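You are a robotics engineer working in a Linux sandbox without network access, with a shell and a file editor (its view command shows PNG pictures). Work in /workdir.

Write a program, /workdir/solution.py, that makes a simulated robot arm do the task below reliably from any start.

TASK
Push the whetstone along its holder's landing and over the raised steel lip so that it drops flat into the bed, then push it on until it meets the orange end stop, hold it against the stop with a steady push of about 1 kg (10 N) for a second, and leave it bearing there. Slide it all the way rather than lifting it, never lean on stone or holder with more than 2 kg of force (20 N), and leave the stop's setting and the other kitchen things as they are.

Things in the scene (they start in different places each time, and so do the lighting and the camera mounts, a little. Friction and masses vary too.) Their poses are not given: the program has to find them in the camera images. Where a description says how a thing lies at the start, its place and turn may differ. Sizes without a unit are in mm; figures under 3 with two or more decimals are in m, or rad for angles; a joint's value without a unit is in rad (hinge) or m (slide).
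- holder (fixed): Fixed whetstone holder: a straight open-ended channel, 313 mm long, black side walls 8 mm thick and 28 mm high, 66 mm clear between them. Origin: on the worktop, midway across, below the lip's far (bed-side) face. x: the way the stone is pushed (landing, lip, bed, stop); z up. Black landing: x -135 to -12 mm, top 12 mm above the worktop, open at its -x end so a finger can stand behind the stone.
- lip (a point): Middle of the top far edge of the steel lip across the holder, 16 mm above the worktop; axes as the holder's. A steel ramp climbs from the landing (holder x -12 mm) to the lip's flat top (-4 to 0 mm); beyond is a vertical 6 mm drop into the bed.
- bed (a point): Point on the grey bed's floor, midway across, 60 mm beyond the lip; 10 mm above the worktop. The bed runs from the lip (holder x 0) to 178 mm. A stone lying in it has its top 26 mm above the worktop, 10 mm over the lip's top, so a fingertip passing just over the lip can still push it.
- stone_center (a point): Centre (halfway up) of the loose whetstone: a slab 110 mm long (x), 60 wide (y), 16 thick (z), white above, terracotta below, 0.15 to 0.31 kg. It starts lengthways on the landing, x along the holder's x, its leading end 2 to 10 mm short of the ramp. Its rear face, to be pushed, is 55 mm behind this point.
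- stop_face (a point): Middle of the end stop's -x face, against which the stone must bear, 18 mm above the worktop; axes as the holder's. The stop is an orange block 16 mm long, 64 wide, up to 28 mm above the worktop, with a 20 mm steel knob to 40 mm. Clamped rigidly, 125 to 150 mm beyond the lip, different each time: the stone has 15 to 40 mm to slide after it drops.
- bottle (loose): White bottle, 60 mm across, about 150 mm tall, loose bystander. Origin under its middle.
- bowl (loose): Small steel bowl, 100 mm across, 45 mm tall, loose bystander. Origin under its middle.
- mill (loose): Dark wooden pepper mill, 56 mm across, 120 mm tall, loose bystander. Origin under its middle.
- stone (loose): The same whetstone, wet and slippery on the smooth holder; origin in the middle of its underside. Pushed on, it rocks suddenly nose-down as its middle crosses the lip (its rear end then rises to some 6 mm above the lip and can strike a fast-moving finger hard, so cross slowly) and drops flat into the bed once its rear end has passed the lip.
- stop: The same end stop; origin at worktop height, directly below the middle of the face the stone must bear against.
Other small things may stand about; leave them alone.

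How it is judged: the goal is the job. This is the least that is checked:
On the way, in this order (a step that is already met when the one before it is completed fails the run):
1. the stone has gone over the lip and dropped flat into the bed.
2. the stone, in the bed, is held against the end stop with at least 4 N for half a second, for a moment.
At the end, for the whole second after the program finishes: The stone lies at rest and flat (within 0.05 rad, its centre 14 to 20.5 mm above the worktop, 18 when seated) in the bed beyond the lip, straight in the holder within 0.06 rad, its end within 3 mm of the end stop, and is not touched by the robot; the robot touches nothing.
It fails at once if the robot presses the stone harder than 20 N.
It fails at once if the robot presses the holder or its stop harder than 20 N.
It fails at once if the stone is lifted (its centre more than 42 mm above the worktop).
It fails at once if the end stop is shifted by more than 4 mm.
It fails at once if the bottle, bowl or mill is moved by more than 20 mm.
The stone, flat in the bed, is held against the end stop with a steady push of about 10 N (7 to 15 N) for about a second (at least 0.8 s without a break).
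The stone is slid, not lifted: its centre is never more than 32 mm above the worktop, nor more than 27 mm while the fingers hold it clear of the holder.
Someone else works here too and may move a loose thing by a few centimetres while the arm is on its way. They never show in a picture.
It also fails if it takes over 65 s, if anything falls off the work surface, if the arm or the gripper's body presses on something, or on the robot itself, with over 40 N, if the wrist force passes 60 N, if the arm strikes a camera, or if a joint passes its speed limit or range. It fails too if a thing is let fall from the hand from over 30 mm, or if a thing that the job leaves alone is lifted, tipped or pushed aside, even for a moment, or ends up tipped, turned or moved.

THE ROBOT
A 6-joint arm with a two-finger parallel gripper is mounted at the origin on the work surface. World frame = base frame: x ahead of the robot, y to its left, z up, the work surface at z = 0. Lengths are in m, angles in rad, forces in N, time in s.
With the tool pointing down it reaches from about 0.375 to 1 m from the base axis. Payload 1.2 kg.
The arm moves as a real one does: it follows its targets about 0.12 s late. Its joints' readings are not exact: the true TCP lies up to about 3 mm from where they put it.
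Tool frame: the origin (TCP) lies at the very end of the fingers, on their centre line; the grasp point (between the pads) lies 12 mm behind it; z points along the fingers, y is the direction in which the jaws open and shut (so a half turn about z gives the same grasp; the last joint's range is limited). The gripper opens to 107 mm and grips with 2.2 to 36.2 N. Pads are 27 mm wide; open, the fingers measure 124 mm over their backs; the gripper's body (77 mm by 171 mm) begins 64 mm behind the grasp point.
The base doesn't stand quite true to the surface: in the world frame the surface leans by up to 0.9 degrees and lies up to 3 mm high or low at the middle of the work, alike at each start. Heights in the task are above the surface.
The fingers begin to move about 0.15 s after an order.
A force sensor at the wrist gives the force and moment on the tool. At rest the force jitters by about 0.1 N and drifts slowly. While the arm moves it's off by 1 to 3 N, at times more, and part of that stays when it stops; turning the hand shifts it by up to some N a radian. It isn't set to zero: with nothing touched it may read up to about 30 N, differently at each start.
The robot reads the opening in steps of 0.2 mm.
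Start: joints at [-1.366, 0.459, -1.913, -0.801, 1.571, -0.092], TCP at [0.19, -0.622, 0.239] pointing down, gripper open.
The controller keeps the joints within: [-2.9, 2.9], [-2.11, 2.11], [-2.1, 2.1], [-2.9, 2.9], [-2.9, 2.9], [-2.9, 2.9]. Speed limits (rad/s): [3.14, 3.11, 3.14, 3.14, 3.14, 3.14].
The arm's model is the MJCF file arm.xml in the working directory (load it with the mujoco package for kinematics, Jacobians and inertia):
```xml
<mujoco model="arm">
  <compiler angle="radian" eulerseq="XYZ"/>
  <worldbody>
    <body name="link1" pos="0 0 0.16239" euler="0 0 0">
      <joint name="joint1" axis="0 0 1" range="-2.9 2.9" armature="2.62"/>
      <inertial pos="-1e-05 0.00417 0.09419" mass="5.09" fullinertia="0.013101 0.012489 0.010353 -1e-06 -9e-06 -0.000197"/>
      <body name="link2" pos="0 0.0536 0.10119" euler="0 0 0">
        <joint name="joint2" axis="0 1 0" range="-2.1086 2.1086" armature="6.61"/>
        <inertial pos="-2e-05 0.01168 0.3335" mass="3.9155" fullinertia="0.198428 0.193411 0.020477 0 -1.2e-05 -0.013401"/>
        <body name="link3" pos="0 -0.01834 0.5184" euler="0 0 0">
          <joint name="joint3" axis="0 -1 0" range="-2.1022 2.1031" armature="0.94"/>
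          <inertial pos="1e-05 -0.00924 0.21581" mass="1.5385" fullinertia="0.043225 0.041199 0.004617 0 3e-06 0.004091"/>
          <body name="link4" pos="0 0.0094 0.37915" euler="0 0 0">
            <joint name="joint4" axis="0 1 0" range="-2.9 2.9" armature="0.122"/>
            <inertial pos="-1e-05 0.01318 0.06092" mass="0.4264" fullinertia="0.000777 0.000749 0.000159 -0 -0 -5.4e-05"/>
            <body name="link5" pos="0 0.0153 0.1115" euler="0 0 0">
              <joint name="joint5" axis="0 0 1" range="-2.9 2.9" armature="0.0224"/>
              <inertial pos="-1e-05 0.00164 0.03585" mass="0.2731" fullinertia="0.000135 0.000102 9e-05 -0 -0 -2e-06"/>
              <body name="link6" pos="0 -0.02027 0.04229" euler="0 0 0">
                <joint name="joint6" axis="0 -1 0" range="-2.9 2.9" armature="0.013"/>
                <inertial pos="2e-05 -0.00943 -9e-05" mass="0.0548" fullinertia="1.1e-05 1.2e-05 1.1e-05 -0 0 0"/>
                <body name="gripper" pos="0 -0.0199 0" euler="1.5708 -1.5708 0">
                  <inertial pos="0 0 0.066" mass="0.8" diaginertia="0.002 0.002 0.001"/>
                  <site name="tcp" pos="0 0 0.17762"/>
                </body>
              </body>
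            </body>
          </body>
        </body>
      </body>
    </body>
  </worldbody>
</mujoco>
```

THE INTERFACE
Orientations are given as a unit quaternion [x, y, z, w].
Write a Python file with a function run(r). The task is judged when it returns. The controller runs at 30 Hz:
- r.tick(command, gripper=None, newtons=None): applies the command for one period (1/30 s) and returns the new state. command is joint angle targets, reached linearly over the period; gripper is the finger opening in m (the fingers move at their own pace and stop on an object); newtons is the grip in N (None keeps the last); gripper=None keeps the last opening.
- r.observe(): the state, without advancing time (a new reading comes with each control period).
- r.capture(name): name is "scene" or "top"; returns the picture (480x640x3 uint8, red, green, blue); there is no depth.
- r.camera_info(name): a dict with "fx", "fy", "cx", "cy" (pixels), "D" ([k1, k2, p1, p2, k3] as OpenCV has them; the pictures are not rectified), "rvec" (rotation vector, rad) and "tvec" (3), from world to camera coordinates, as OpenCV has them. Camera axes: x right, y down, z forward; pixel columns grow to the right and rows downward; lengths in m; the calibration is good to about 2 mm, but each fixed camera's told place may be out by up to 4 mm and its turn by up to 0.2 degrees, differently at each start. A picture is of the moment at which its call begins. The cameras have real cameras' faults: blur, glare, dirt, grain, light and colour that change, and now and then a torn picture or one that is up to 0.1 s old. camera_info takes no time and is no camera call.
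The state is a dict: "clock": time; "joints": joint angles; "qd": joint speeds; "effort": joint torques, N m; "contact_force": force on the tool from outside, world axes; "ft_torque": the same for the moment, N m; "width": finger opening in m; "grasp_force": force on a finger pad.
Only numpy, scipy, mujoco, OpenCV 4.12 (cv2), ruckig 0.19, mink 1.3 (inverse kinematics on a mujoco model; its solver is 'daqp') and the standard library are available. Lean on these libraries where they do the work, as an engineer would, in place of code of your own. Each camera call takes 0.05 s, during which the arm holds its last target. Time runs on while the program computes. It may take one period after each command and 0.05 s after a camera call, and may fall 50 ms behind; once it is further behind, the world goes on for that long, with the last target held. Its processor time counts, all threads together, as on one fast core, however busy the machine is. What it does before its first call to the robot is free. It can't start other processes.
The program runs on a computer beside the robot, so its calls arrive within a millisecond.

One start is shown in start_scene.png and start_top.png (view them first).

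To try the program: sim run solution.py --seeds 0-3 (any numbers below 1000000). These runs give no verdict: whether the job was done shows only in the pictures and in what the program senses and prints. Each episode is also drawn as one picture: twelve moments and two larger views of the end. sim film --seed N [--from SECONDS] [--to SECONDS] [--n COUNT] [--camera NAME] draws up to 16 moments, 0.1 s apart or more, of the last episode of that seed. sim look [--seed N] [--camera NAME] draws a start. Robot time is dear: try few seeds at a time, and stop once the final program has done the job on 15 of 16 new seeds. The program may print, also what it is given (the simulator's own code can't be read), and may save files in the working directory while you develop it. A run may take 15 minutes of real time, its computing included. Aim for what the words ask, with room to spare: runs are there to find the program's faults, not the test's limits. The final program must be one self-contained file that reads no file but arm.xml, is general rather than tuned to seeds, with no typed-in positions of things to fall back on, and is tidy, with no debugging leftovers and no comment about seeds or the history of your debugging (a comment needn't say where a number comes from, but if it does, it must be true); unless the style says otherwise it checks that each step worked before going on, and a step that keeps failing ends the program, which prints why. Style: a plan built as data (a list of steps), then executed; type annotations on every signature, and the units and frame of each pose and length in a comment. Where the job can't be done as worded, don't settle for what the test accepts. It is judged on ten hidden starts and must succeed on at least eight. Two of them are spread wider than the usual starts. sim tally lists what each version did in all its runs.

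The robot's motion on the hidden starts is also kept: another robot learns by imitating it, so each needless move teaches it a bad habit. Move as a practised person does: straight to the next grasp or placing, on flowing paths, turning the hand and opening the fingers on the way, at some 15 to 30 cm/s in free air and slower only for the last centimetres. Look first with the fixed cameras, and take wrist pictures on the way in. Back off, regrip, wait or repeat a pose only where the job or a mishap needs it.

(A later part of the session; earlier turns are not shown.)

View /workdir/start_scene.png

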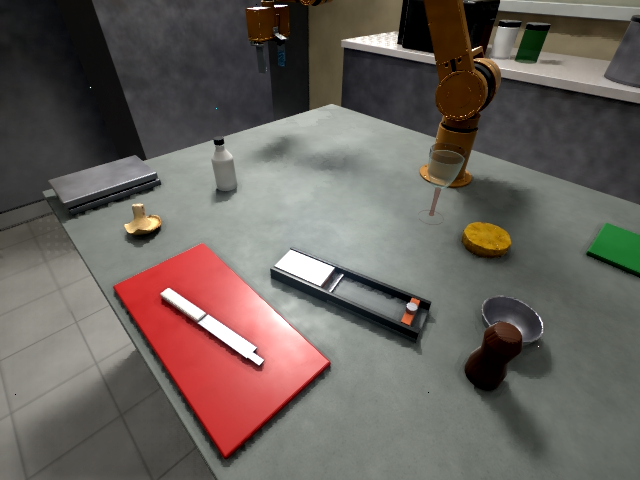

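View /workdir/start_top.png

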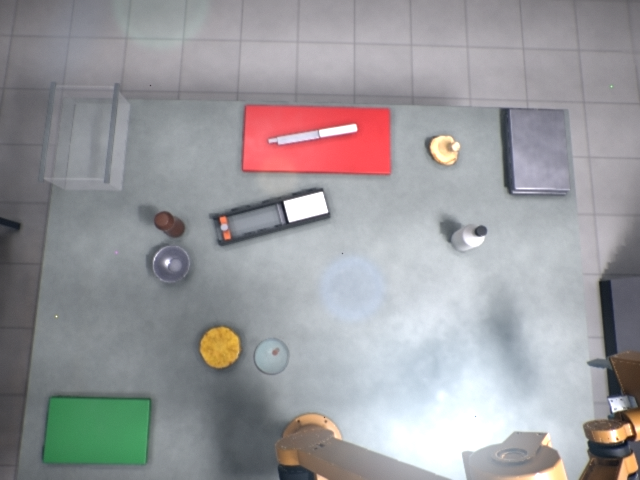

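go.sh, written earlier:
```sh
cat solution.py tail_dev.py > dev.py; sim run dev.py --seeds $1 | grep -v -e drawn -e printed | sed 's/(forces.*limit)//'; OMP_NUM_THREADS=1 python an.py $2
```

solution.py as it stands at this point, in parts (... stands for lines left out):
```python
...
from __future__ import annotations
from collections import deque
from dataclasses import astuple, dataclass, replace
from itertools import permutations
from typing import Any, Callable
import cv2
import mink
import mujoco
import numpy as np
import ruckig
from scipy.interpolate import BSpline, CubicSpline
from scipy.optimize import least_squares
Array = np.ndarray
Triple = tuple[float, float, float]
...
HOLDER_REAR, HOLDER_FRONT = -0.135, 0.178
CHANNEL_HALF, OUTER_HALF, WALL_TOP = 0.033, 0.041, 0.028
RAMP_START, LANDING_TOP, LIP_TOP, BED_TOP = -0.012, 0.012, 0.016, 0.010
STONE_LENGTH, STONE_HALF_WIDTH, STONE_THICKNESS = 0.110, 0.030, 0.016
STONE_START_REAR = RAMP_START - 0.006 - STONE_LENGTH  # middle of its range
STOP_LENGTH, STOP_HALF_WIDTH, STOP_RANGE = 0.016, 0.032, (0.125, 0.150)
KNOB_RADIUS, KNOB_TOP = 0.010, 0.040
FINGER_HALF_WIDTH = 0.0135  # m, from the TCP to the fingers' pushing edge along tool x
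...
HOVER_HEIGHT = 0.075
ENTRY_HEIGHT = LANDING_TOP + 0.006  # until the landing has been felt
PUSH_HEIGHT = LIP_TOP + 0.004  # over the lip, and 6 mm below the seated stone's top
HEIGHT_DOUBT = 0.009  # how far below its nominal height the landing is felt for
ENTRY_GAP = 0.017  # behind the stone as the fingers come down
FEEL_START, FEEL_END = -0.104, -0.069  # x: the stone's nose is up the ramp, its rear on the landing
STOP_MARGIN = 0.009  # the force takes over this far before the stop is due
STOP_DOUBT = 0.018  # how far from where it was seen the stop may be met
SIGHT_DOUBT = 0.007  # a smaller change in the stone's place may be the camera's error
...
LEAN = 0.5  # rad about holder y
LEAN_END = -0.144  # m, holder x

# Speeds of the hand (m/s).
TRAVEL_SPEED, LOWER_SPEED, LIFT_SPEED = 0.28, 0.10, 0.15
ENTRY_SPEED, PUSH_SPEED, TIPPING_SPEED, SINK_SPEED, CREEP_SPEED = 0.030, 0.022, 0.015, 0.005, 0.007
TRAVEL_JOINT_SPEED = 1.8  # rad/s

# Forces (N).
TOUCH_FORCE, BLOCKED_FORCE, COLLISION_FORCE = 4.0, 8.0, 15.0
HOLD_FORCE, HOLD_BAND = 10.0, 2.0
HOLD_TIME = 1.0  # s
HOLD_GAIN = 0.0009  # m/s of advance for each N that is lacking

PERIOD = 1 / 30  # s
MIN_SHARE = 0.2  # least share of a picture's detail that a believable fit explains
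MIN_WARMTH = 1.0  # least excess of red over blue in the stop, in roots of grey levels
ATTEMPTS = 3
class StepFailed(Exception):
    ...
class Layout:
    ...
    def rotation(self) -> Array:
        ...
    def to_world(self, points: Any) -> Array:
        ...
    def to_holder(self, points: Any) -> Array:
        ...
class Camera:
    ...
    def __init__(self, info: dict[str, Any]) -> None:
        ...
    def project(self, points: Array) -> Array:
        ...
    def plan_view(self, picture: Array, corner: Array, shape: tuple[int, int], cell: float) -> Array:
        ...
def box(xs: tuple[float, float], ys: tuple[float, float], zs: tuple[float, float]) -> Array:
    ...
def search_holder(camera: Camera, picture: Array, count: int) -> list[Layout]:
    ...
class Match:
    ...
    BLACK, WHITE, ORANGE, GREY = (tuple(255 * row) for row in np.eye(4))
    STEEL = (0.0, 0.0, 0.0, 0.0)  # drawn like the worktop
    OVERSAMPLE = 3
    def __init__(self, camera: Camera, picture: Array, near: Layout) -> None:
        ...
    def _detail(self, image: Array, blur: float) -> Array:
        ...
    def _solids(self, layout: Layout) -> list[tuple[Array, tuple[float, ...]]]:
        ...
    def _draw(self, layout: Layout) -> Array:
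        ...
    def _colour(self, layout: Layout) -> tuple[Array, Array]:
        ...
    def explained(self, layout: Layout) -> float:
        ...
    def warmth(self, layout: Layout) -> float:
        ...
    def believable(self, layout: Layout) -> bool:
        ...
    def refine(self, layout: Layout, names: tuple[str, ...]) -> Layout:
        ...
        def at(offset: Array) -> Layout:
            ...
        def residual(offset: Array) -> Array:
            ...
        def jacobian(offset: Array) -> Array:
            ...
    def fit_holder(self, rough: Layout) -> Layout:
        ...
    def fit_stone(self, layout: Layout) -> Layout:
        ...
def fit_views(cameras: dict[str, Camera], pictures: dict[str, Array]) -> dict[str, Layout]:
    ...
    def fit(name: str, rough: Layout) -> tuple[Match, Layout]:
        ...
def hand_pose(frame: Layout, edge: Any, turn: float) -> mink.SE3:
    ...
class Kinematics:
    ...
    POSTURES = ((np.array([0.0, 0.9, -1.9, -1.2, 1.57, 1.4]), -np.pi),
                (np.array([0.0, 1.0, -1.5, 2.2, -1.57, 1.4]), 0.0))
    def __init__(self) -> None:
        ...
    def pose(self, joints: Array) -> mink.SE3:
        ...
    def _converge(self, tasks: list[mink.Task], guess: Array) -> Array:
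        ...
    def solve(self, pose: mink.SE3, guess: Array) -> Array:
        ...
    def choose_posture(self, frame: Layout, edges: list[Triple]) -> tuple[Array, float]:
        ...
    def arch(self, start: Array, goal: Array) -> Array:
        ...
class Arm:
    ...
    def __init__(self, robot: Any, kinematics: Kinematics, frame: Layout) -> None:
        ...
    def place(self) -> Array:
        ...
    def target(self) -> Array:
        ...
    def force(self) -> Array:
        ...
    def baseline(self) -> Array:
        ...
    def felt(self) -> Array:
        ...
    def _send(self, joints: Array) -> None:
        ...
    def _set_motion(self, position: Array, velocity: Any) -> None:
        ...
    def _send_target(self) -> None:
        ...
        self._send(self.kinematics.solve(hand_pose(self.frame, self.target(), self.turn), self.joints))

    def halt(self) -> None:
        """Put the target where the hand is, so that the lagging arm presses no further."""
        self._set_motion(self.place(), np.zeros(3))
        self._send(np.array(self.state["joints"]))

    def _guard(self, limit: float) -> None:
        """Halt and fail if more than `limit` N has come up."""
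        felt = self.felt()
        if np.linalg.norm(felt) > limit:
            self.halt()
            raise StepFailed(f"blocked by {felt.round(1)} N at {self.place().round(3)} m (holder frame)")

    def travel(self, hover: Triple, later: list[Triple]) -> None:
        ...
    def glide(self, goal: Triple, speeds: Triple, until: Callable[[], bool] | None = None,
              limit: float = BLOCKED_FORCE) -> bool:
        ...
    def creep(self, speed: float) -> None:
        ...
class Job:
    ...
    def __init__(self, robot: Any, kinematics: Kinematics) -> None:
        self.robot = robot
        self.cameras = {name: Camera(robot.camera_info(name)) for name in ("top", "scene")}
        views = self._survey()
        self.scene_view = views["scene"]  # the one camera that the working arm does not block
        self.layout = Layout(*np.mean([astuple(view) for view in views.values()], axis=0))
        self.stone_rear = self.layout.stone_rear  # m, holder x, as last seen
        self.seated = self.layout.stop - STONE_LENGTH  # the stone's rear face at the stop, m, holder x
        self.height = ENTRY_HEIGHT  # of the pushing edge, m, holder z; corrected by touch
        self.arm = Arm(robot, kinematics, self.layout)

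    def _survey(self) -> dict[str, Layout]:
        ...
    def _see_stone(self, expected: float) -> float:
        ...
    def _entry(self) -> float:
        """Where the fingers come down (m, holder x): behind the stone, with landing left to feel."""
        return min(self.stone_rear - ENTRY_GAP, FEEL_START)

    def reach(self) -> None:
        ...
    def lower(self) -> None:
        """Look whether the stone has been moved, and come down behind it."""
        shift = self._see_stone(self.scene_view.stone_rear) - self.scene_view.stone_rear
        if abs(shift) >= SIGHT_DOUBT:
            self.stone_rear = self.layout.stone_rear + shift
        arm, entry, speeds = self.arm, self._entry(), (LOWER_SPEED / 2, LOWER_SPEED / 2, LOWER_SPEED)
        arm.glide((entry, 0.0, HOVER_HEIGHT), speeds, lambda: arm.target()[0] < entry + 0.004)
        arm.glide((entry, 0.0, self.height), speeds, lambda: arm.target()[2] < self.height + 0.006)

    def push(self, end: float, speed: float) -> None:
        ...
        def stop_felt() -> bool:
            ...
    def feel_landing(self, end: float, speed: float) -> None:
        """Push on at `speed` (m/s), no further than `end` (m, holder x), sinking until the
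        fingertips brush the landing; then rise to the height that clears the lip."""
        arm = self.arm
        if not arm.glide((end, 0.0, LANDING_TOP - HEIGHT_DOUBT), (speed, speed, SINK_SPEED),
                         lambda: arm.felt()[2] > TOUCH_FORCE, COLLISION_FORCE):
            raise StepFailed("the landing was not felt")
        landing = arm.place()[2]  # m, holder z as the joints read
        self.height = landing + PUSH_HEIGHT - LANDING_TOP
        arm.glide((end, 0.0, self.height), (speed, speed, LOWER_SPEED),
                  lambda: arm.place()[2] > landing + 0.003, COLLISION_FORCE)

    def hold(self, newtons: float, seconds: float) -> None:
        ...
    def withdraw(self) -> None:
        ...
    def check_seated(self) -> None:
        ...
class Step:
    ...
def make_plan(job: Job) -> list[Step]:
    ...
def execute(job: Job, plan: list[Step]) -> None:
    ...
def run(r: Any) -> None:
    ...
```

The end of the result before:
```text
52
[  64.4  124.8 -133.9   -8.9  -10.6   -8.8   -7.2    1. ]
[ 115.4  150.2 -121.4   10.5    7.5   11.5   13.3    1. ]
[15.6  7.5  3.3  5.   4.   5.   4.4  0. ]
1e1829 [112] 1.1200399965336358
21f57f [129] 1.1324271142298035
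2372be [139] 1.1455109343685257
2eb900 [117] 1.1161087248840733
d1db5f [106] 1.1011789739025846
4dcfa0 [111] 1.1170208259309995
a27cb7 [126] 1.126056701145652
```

```bash
cd /workdir; bash go.sh 110-113 4
```

```text
seed 110: ran (17.82 s, 0.33 s of it while the program computed)
  peaks : {'wrist_N': 10.61, 'joint_speed': 0.37}
    Done: the stone lies in the bed against the stop.
    data/r_1117020.pkl [0.62, 4.06, 4.64, 6.17, 8.04, 10.24, 12.31, 15.41, 16.48]
seed 111: ran (17.82 s, 0.28 s of it while the program computed)
  peaks : {'wrist_N': 11.33, 'joint_speed': 0.57}
    Done: the stone lies in the bed against the stop.
    data/r_1140051.pkl [0.58, 3.98, 4.57, 6.07, 7.5, 9.9, 12.03, 15.4, 16.47]
seed 112: ran (17.87 s, 0.37 s of it while the program computed)
  peaks : {'wrist_N': 10.63, 'joint_speed': 0.57}
    Done: the stone lies in the bed against the stop.
    data/r_1122546.pkl [0.67, 4.47, 5.05, 6.58, 8.15, 10.35, 12.78, 15.45, 16.52]
seed 113: ran (17.47 s, 0.3 s of it while the program computed)
  peaks : {'wrist_N': 10.43, 'joint_speed': 0.57}
    Done: the stone lies in the bed against the stop.
    data/r_1129478.pkl [0.6, 4.3, 4.88, 6.42, 8.02, 10.25, 12.22, 15.05, 16.12]
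4 run
1129478 xy 0.53 -0.05 yaw  95 stop 125 dz 0.9 feelx -70 feelF 8.1 pushF 1.7 dx 0.0 hold [-10.1  -2.1   0.6] 1.40s free [ 0.1 -0.5  1.3] trav 2.9 see -1(0.66) 2(0.67) T 16.1 flip
1117020 xy 0.63 0.06 yaw  90 stop 127 dz -0.3 feelx -68 feelF 8.6 pushF 2.7 dx 0.9 hold [-10.7  -0.8  -0.4] 1.60s free [-0.3  0.1  1. ] trav 2.5 see -0(0.62) 2(0.59) T 16.5 
1140051 xy 0.45 -0.14 yaw  97 stop 128 dz 1.7 feelx -75 feelF 9.2 pushF 2.7 dx 3.9 hold [-11.    0.5   1.1] 1.47s free [-0.1 -0.1  0.9] trav 3.1 see -1(0.63) 4(0.47) T 16.5 flip
1122546 xy 0.50 0.05 yaw  65 stop 135 dz 0.9 feelx -72 feelF 9.1 pushF 1.6 dx -0.7 hold [-9.7  1.8  0.7] 1.33s free [ 0.4 -0.2  0.4] trav 3.3 see 0(0.81) 0(0.75) T 16.5 flip
```

```bash
cd /workdir; for s in 114 115 116; do sim look --seed $s --camera top >/dev/null; done; for s in 108 109; do sim look --seed $s --camera top >/dev/null; done; python -c "
import cv2,numpy as np
cv2.imwrite('pics/x.png',np.hstack([cv2.imread(f'pics/look_{s}.png')[120:340,150:520] for s in(108,109,114,115,116)]))"
```

View /workdir/pics/x.png

View /workdir/pics/r2.png

```text
[ WARN:0@0.005] global loadsave.cpp:275 findDecoder imread_('pics/look_108.png'): can't open/read file: check file path/integrity
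Traceback (most recent call last):
  File "<string>", line 3, in <module>
    cv2.imwrite('pics/x.png',np.hstack([cv2.imread(f'pics/look_{s}.png')[120:340,150:520] for s in(108,109,114,115,116)]))
                                        ~~~~~~~~~~~~~~~~~~~~~~~~~~~~~~~~^^^^^^^^^^^^^^^^^
TypeError: 'NoneType' object is not subscriptable
```

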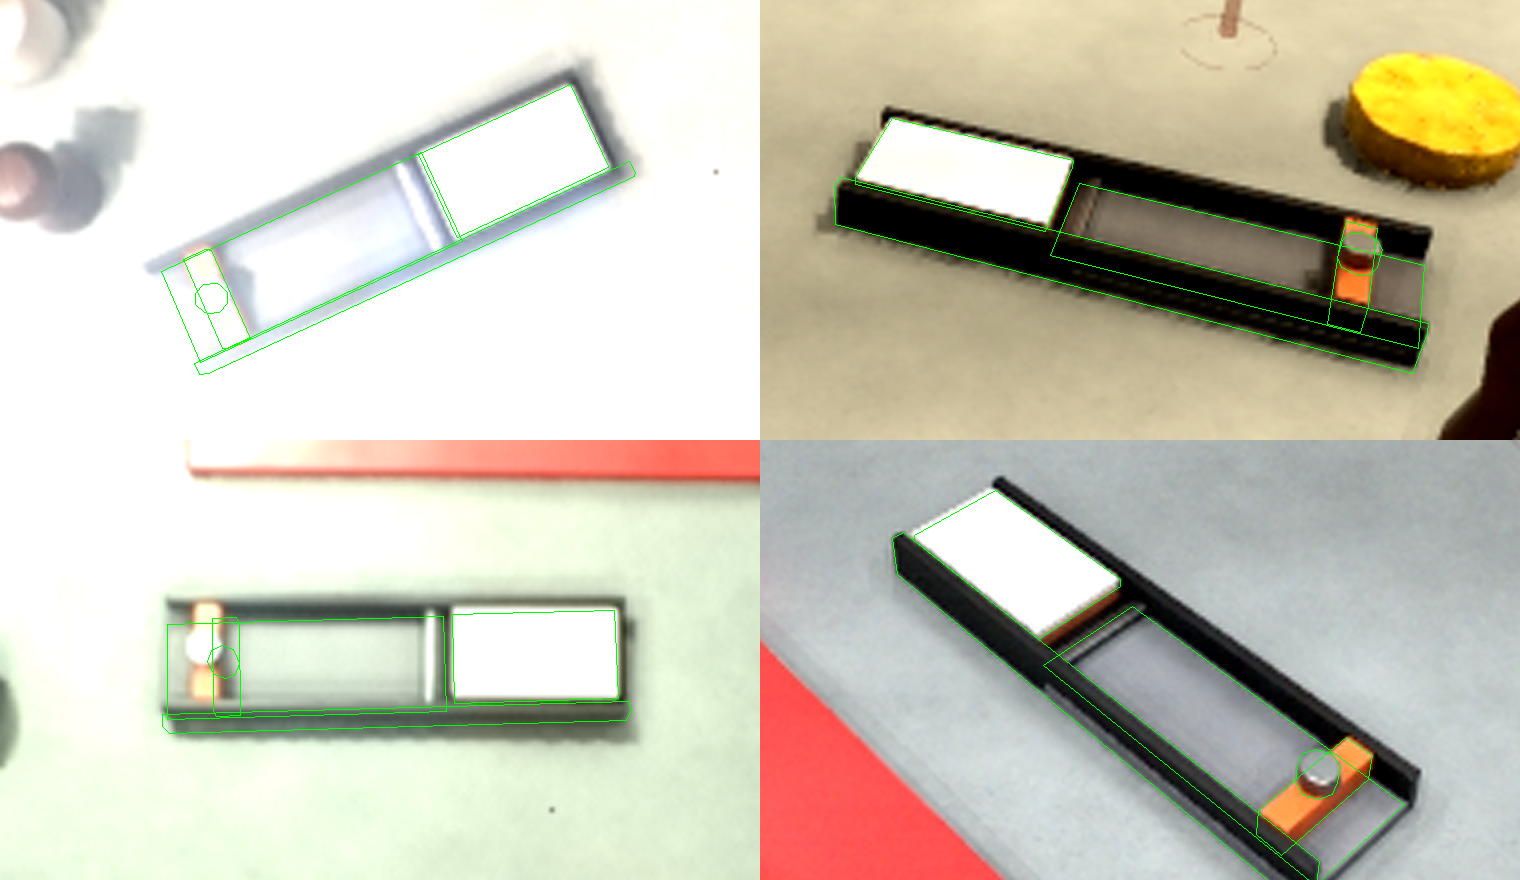

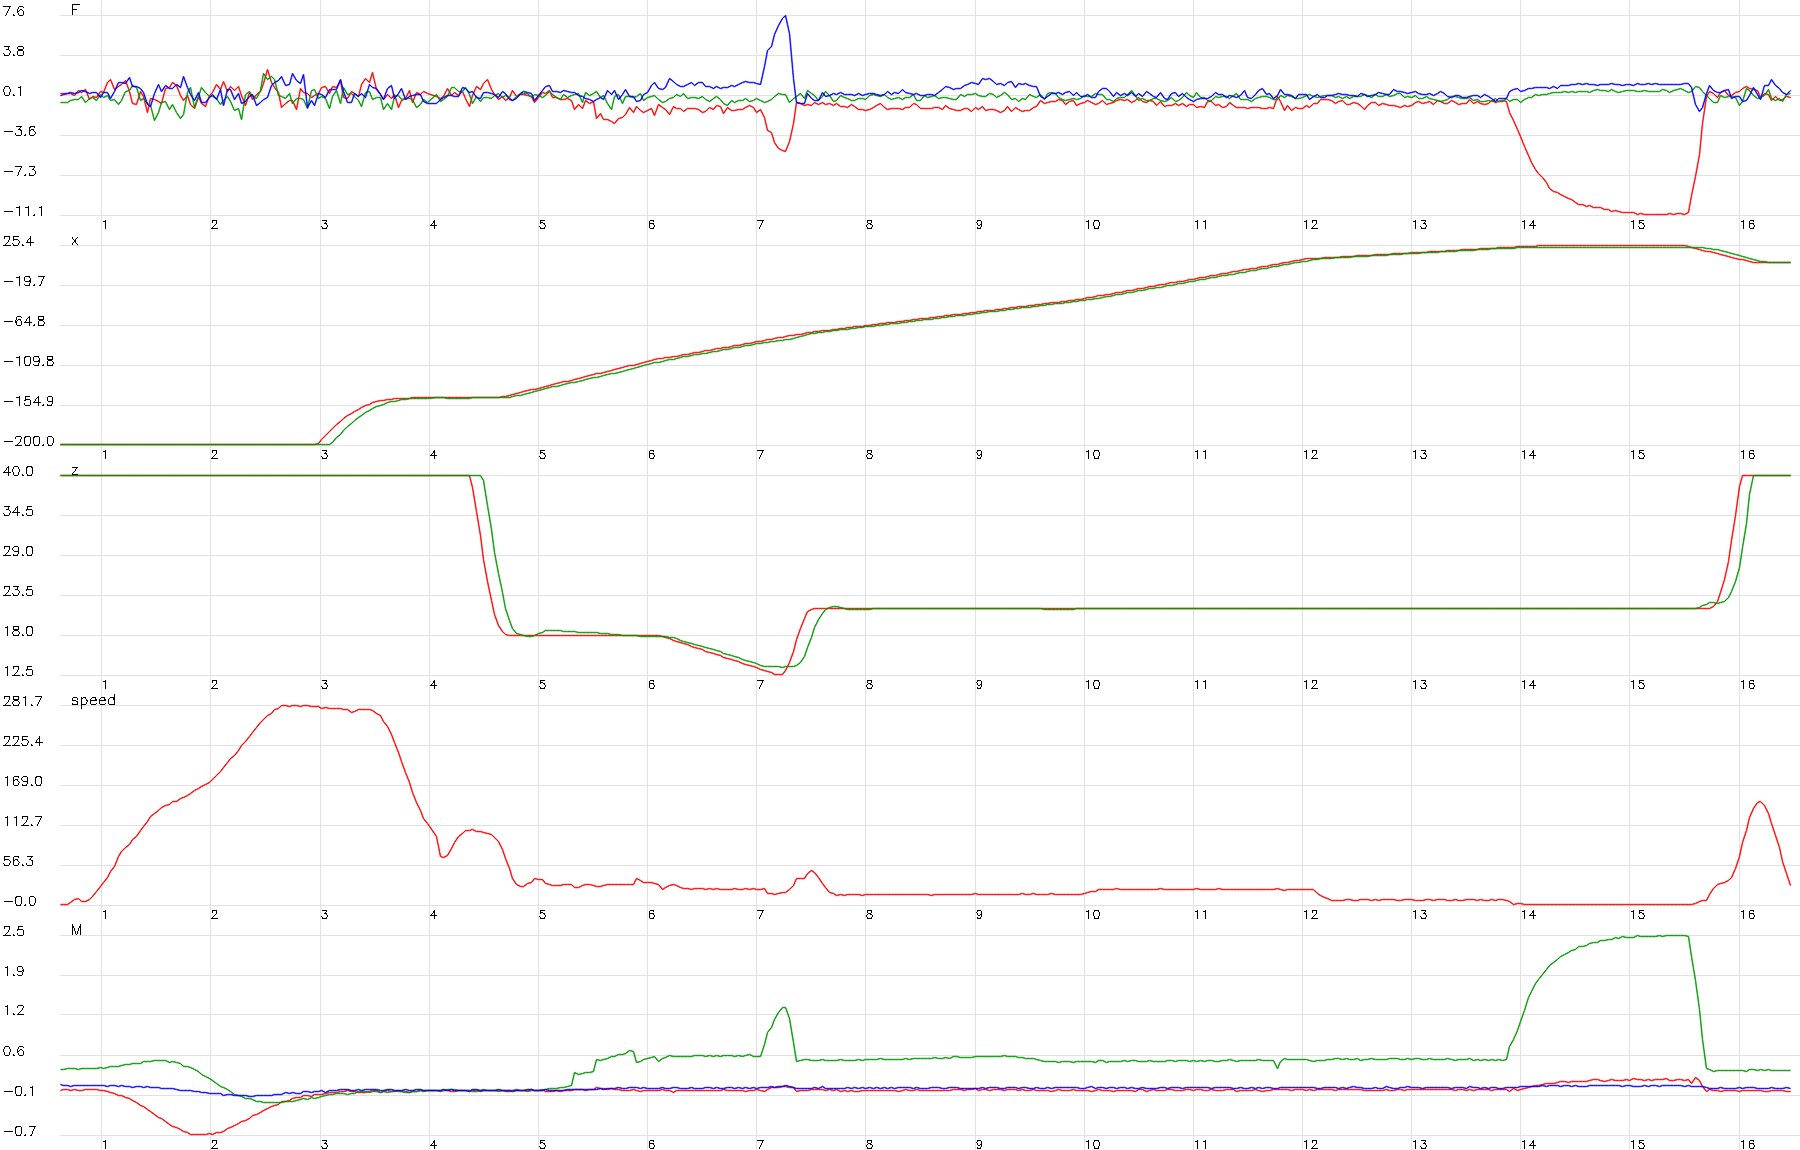

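```bash
cd /workdir; python -c "
import cv2,numpy as np
cv2.imwrite('pics/x.png',np.hstack([cv2.imread(f'pics/look_{s}.png')[120:340,150:520] for s in(7,8,4,5,6)]))"
```

View /workdir/pics/x.png

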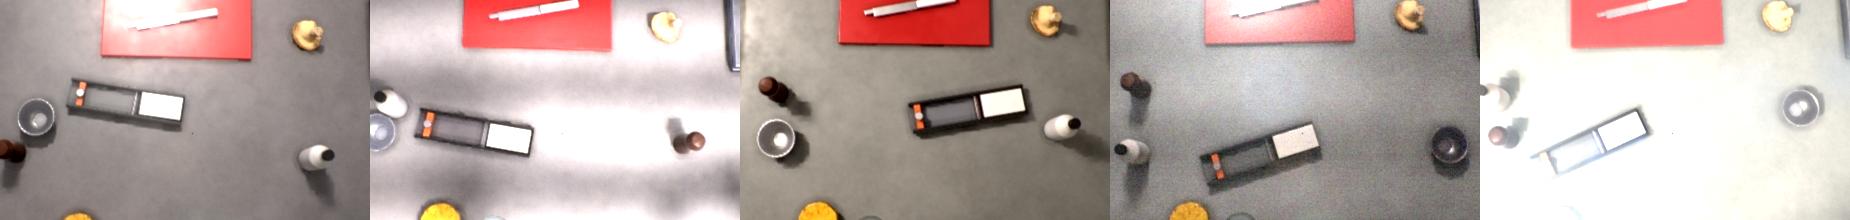

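```bash
cd /workdir; bash go.sh 109,114,116 3; sim film --seed 114 --from 3.6 --to 7.2 --n 8; sim film --seed 116 --from 9 --to 17 --n 4; ls -t pics | grep -e part -e film | head -5
```

```text
seed 109: ran (18.68 s, 0.35 s of it while the program computed)
  peaks : {'wrist_N': 10.83, 'joint_speed': 0.56}
    Done: the stone lies in the bed against the stop.
    data/r_1122866.pkl [0.65, 4.65, 5.23, 6.7, 8.37, 10.57, 13.2, 16.27, 17.33]
seed 114: ran (18.53 s, 0.23 s of it while the program computed)
  peaks : {'wrist_N': 10.24, 'joint_speed': 0.57}
    Done: the stone lies in the bed against the stop.
    data/r_1120039.pkl [0.53, 4.13, 4.72, 6.15, 7.75, 9.98, 12.95, 16.12, 17.18]
seed 116: ran (18.14 s, 0.38 s of it while the program computed)
  peaks : {'wrist_N': 12.41, 'joint_speed': 0.55}
    Done: the stone lies in the bed against the stop.
    data/r_1116108.pkl [0.68, 4.71, 5.29, 6.59, 8.26, 10.46, 12.82, 15.72, 16.79]
3 run
1116108 xy 0.46 0.14 yaw 113 stop 134 dz 0.3 feelx -70 feelF 13.6 pushF 2.1 dx 0.8 hold [-10.5   1.    0.5] 1.43s free [-0.2 -0.2  0.7] trav 3.2 see 1(0.80) 0(0.81) T 16.8 flip
1120039 xy 0.55 -0.17 yaw 101 stop 146 dz 1.2 feelx -71 feelF 8.4 pushF 2.8 dx 2.5 hold [-10.1   2.4   0.7] 1.43s free [0.6 0.4 0.4] trav 3.1 see 2(0.84) 0(0.83) T 17.2 flip
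1122866 xy 0.48 0.14 yaw  81 stop 139 dz 0.4 feelx -70 feelF 9.7 pushF 2.2 dx 2.3 hold [-10.6   0.8   0.4] 1.43s free [-0.3 -0.3  0.6] trav 2.8 see 0(0.60) -2(0.52) T 17.3 flip
picture: /workdir/pics/part_1_114.png
picture: /workdir/pics/part_2_116.png
part_2_116.png
part_1_114.png
film_73_116.png
film_73_114.png
film_73_109.png
```

View /workdir/pics/part_1_114.png

View /workdir/pics/film_73_116.png

View /workdir/pics/r0.png

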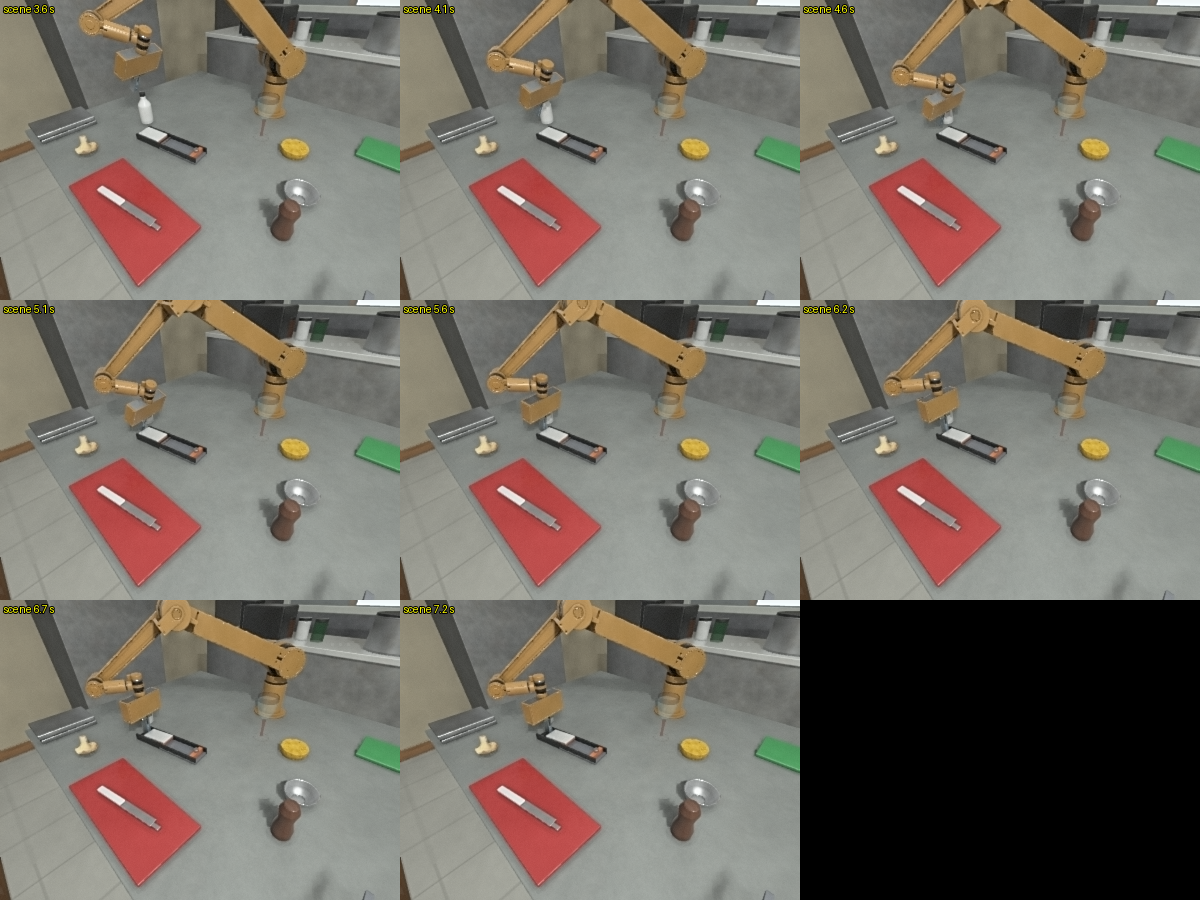

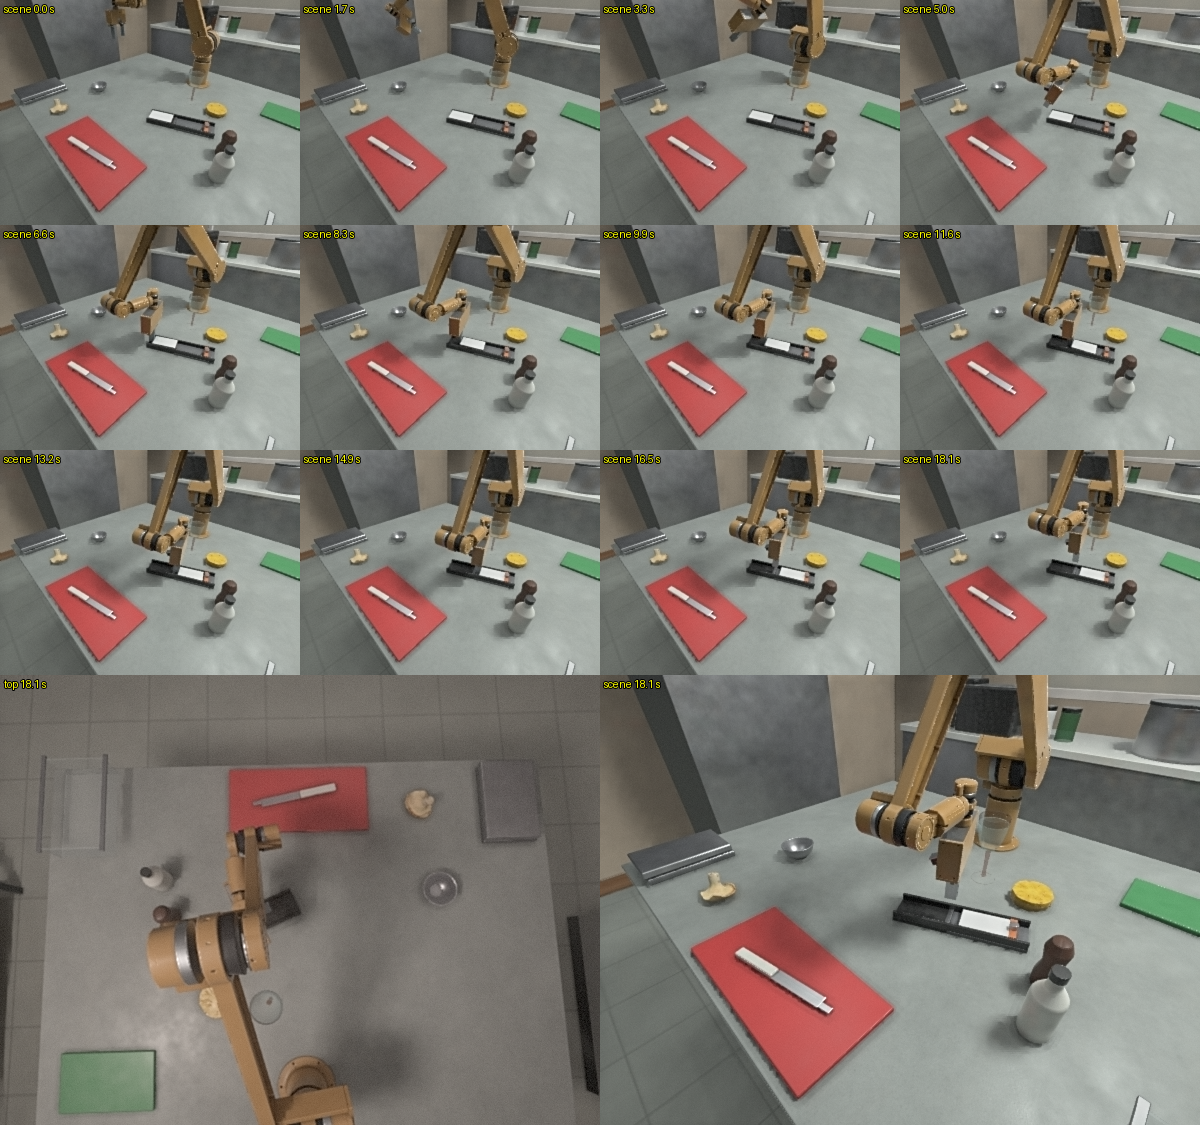

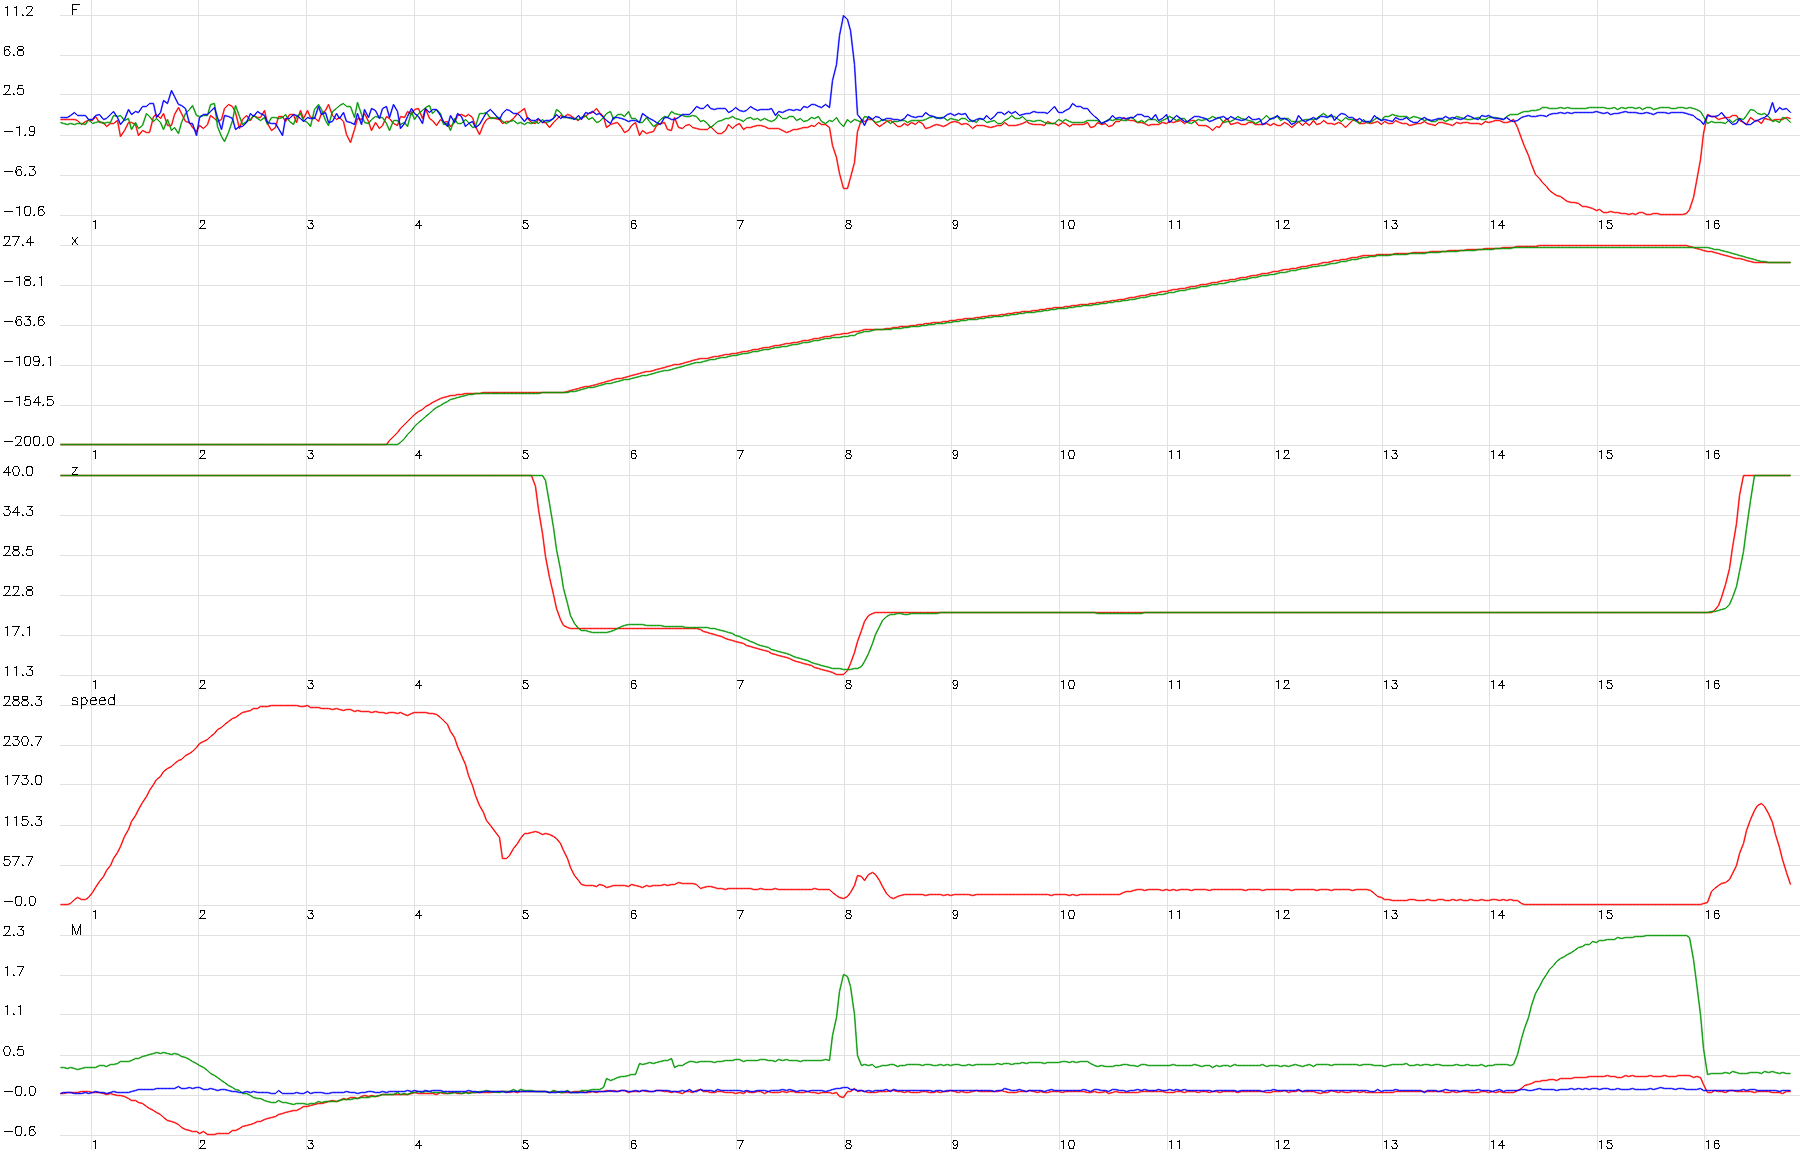

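```bash
cd /workdir; cat > t6.py <<'E'
import pickle,glob,os
from solution import *
np.set_printoptions(precision=1,suppress=True,linewidth=200)
for f in sorted(glob.glob('data/r_*.pkl'),key=os.path.getmtime)[4:]:
    d=pickle.load(open(f,'rb'));g=d['log'];F=g[:,16];i=np.flatnonzero(g[:,1]==3)
    felt=np.array([F[k]-np.median(F[k-19:k-4]) for k in i]);c=np.argmax(felt>4)
    print(f[7:14],'%.1f'%felt[:c-5].max(),felt[c-4:c+6])
d=pickle.load(open('data/s_4dcfa0.pkl','rb'));C={c:Camera(d['info'][c]) for c in d['info']}
def tri(a,b):return least_squares(lambda p:np.r_[C['top'].project(p[None])[0]-a,C['scene'].project(p[None])[0]-b],[.3,.1,.1]).x
np.set_printoptions(precision=3)
print('glass rim',tri((286,361),(434,154)),'rim edge',tri((286,343),(434,160)))
E
python t6.py
```

```text
1124897 1.2 [0.4 0.3 0.2 0.8 5.3 5.3 6.1 6.4 5.8 4. ]
1121840 0.7 [-0.1  0.7  2.3  3.4  4.7  5.8  6.7  6.2  4.9  2.9]
1127542 0.8 [0.1 1.7 2.5 3.5 4.6 6.  6.3 6.6 5.5 2.4]
1107358 0.5 [-0.4  2.1  2.8  3.6  5.   6.6  6.9  6.8  5.2  2.5]
1127155 1.4 [1.9 2.6 2.4 3.5 4.2 4.6 5.1 5.1 5.9 4.9]
1127867 0.9 [0.  0.1 3.1 3.3 4.6 5.7 6.5 6.2 4.7 1.4]
1129478 0.4 [-0.   2.3  2.4  3.7  4.4  5.1  6.4  6.1  5.2  1.8]
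1117020 1.2 [-0.4  2.4  2.7  3.7  4.3  5.2  5.5  5.5  4.9  4.2]
1140051 1.5 [0.1 1.8 3.3 3.7 4.8 5.5 6.2 6.4 4.6 0.4]
1122546 1.2 [0.  0.5 2.5 2.9 4.2 5.5 6.4 6.8 4.9 2.5]
1116108 1.4 [ 0.2  0.6  0.3  3.2  4.9  8.1 10.3  9.6  8.3  4.6]
1120039 0.5 [2.3 2.7 3.1 3.8 5.  5.6 6.2 6.1 5.  2.4]
1122866 1.9 [-0.2 -0.1  2.   3.1  4.6  5.6  6.1  6.2  5.1  2.8]
glass rim [0.234 0.095 0.178] rim edge [0.269 0.104 0.179]
```

```bash
cd /workdir; python - <<'E'
s=open('solution.py').read()
def rep(a,b):
    global s
    assert s.count(a)==1,a
    s=s.replace(a,b)
rep("= 4.0, 8.0, 15.0","= 3.3, 8.0, 15.0")
rep('''    def _guard(self''','''    def rebound(self) -> None:
        """Start upward at once from the hand's present height, still moving forward."""
        x, y, _ = self.target()
        self._set_motion(np.array([x, y, self.place()[2] + 0.001]), (self.motion.current_velocity[0], 0.0, 0.02))

    def _guard(self''')
rep('''        self.height = landing + PUSH_HEIGHT - LANDING_TOP
''','''        self.height = landing + PUSH_HEIGHT - LANDING_TOP
        arm.rebound()
''')
rep("ENTRY_GAP, FEEL_START)","ENTRY_GAP, FEEL_START - 0.012)")
rep('''        arm, entry, speeds =''','''        self.height = ENTRY_HEIGHT
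        arm, entry, speeds =''')
open('solution.py','w').write(s)
E
bash go.sh 116 1
cat > f1.py <<'E'

# fault: stone believed 30 mm further forward than it is, and stop believed 14 mm too far
_init=Job.__init__
def init(s,*a):
    _init(s,*a)
    s.scene_view=replace(s.scene_view,stone_rear=s.scene_view.stone_rear+.03);s.layout=replace(s.layout,stone_rear=s.layout.stone_rear+.03);s.stone_rear+=.03;s.seated+=.014
Job.__init__=init
E
cat > f2.py <<'E'

# fault: first touch gives a height 8 mm too great
_feel=Job.feel_landing;N=[0]
def feel(s,*a):
    _feel(s,*a);N[0]+=1
    if N[0]==1:s.height+=.008
Job.feel_landing=feel
E
cat > f3.py <<'E'

# fault: first touch gives a height 6 mm too small (fingertip meets the ramp)
_feel=Job.feel_landing;N=[0]
def feel(s,*a):
    _feel(s,*a);N[0]+=1
    if N[0]==1:s.height-=.0065
Job.feel_landing=feel
E
for k in 1 2 3; do cat solution.py f$k.py tail_dev.py > fault$k.py; sim run fault$k.py --seeds 6 | grep -v drawn; python an.py 1 >/dev/null; cp pics/r0.png pics/fault$k.png; done
```

```text
seed 116: ran (18.04 s, 0.38 s of it while the program computed)
  peaks : {'wrist_N': 10.79, 'joint_speed': 0.55}
    Done: the stone lies in the bed against the stop.
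    data/r_1116108.pkl [0.68, 4.71, 5.29, 6.59, 8.16, 10.39, 12.76, 15.62, 16.69]
1 run
1116108 xy 0.46 0.14 yaw 113 stop 134 dz 0.3 feelx -72 feelF 10.2 pushF 2.1 dx 0.8 hold [-10.6   1.1   0.5] 1.40s free [-0.1  0.1  0.4] trav 3.2 see 1(0.80) 0(0.79) T 16.7 flip
seed 6: ran (18.37 s, 0.35 s of it while the program computed)
  peaks (forces smoothed over 0.04 s; joint_speed as a share of its limit): {'wrist_N': 10.85, 'joint_speed': 0.56}
  printed:
    Done: the stone lies in the bed against the stop.
    data/r_1124897.pkl [0.65, 4.48, 5.78, 7.05, 8.45, 10.92, 14.35, 15.95, 17.02]
1 run
seed 6: ran (34.15 s, 0.35 s of it while the program computed)
  peaks (forces smoothed over 0.04 s; joint_speed as a share of its limit): {'wrist_N': 10.6, 'joint_speed': 0.57}
  printed:
    hold it against the stop: the stop was not met
    Done: the stone lies in the bed against the stop.
    data/r_1124897.pkl [0.65, 4.38, 4.97, 6.3, 7.7, 10.1, 12.9, 17.87, 21.67, 22.17, 23.57, 25.97, 28.77, 31.73, 32.8]
1 run
seed 6: ran (28.02 s, 0.35 s of it while the program computed)
  peaks (forces smoothed over 0.04 s; joint_speed as a share of its limit): {'wrist_N': 10.33, 'joint_speed': 0.57}
  printed:
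    push it into the bed: blocked by [-7.9 -0.5  5.3] N at [-0.004  0.     0.015] m (holder frame)
    Done: the stone lies in the bed against the stop.
    data/r_1124897.pkl [0.65, 4.38, 4.97, 6.3, 7.7, 10.1, 12.93, 15.6, 16.1, 17.5, 19.9, 22.7, 25.6, 26.67]
1 run
```

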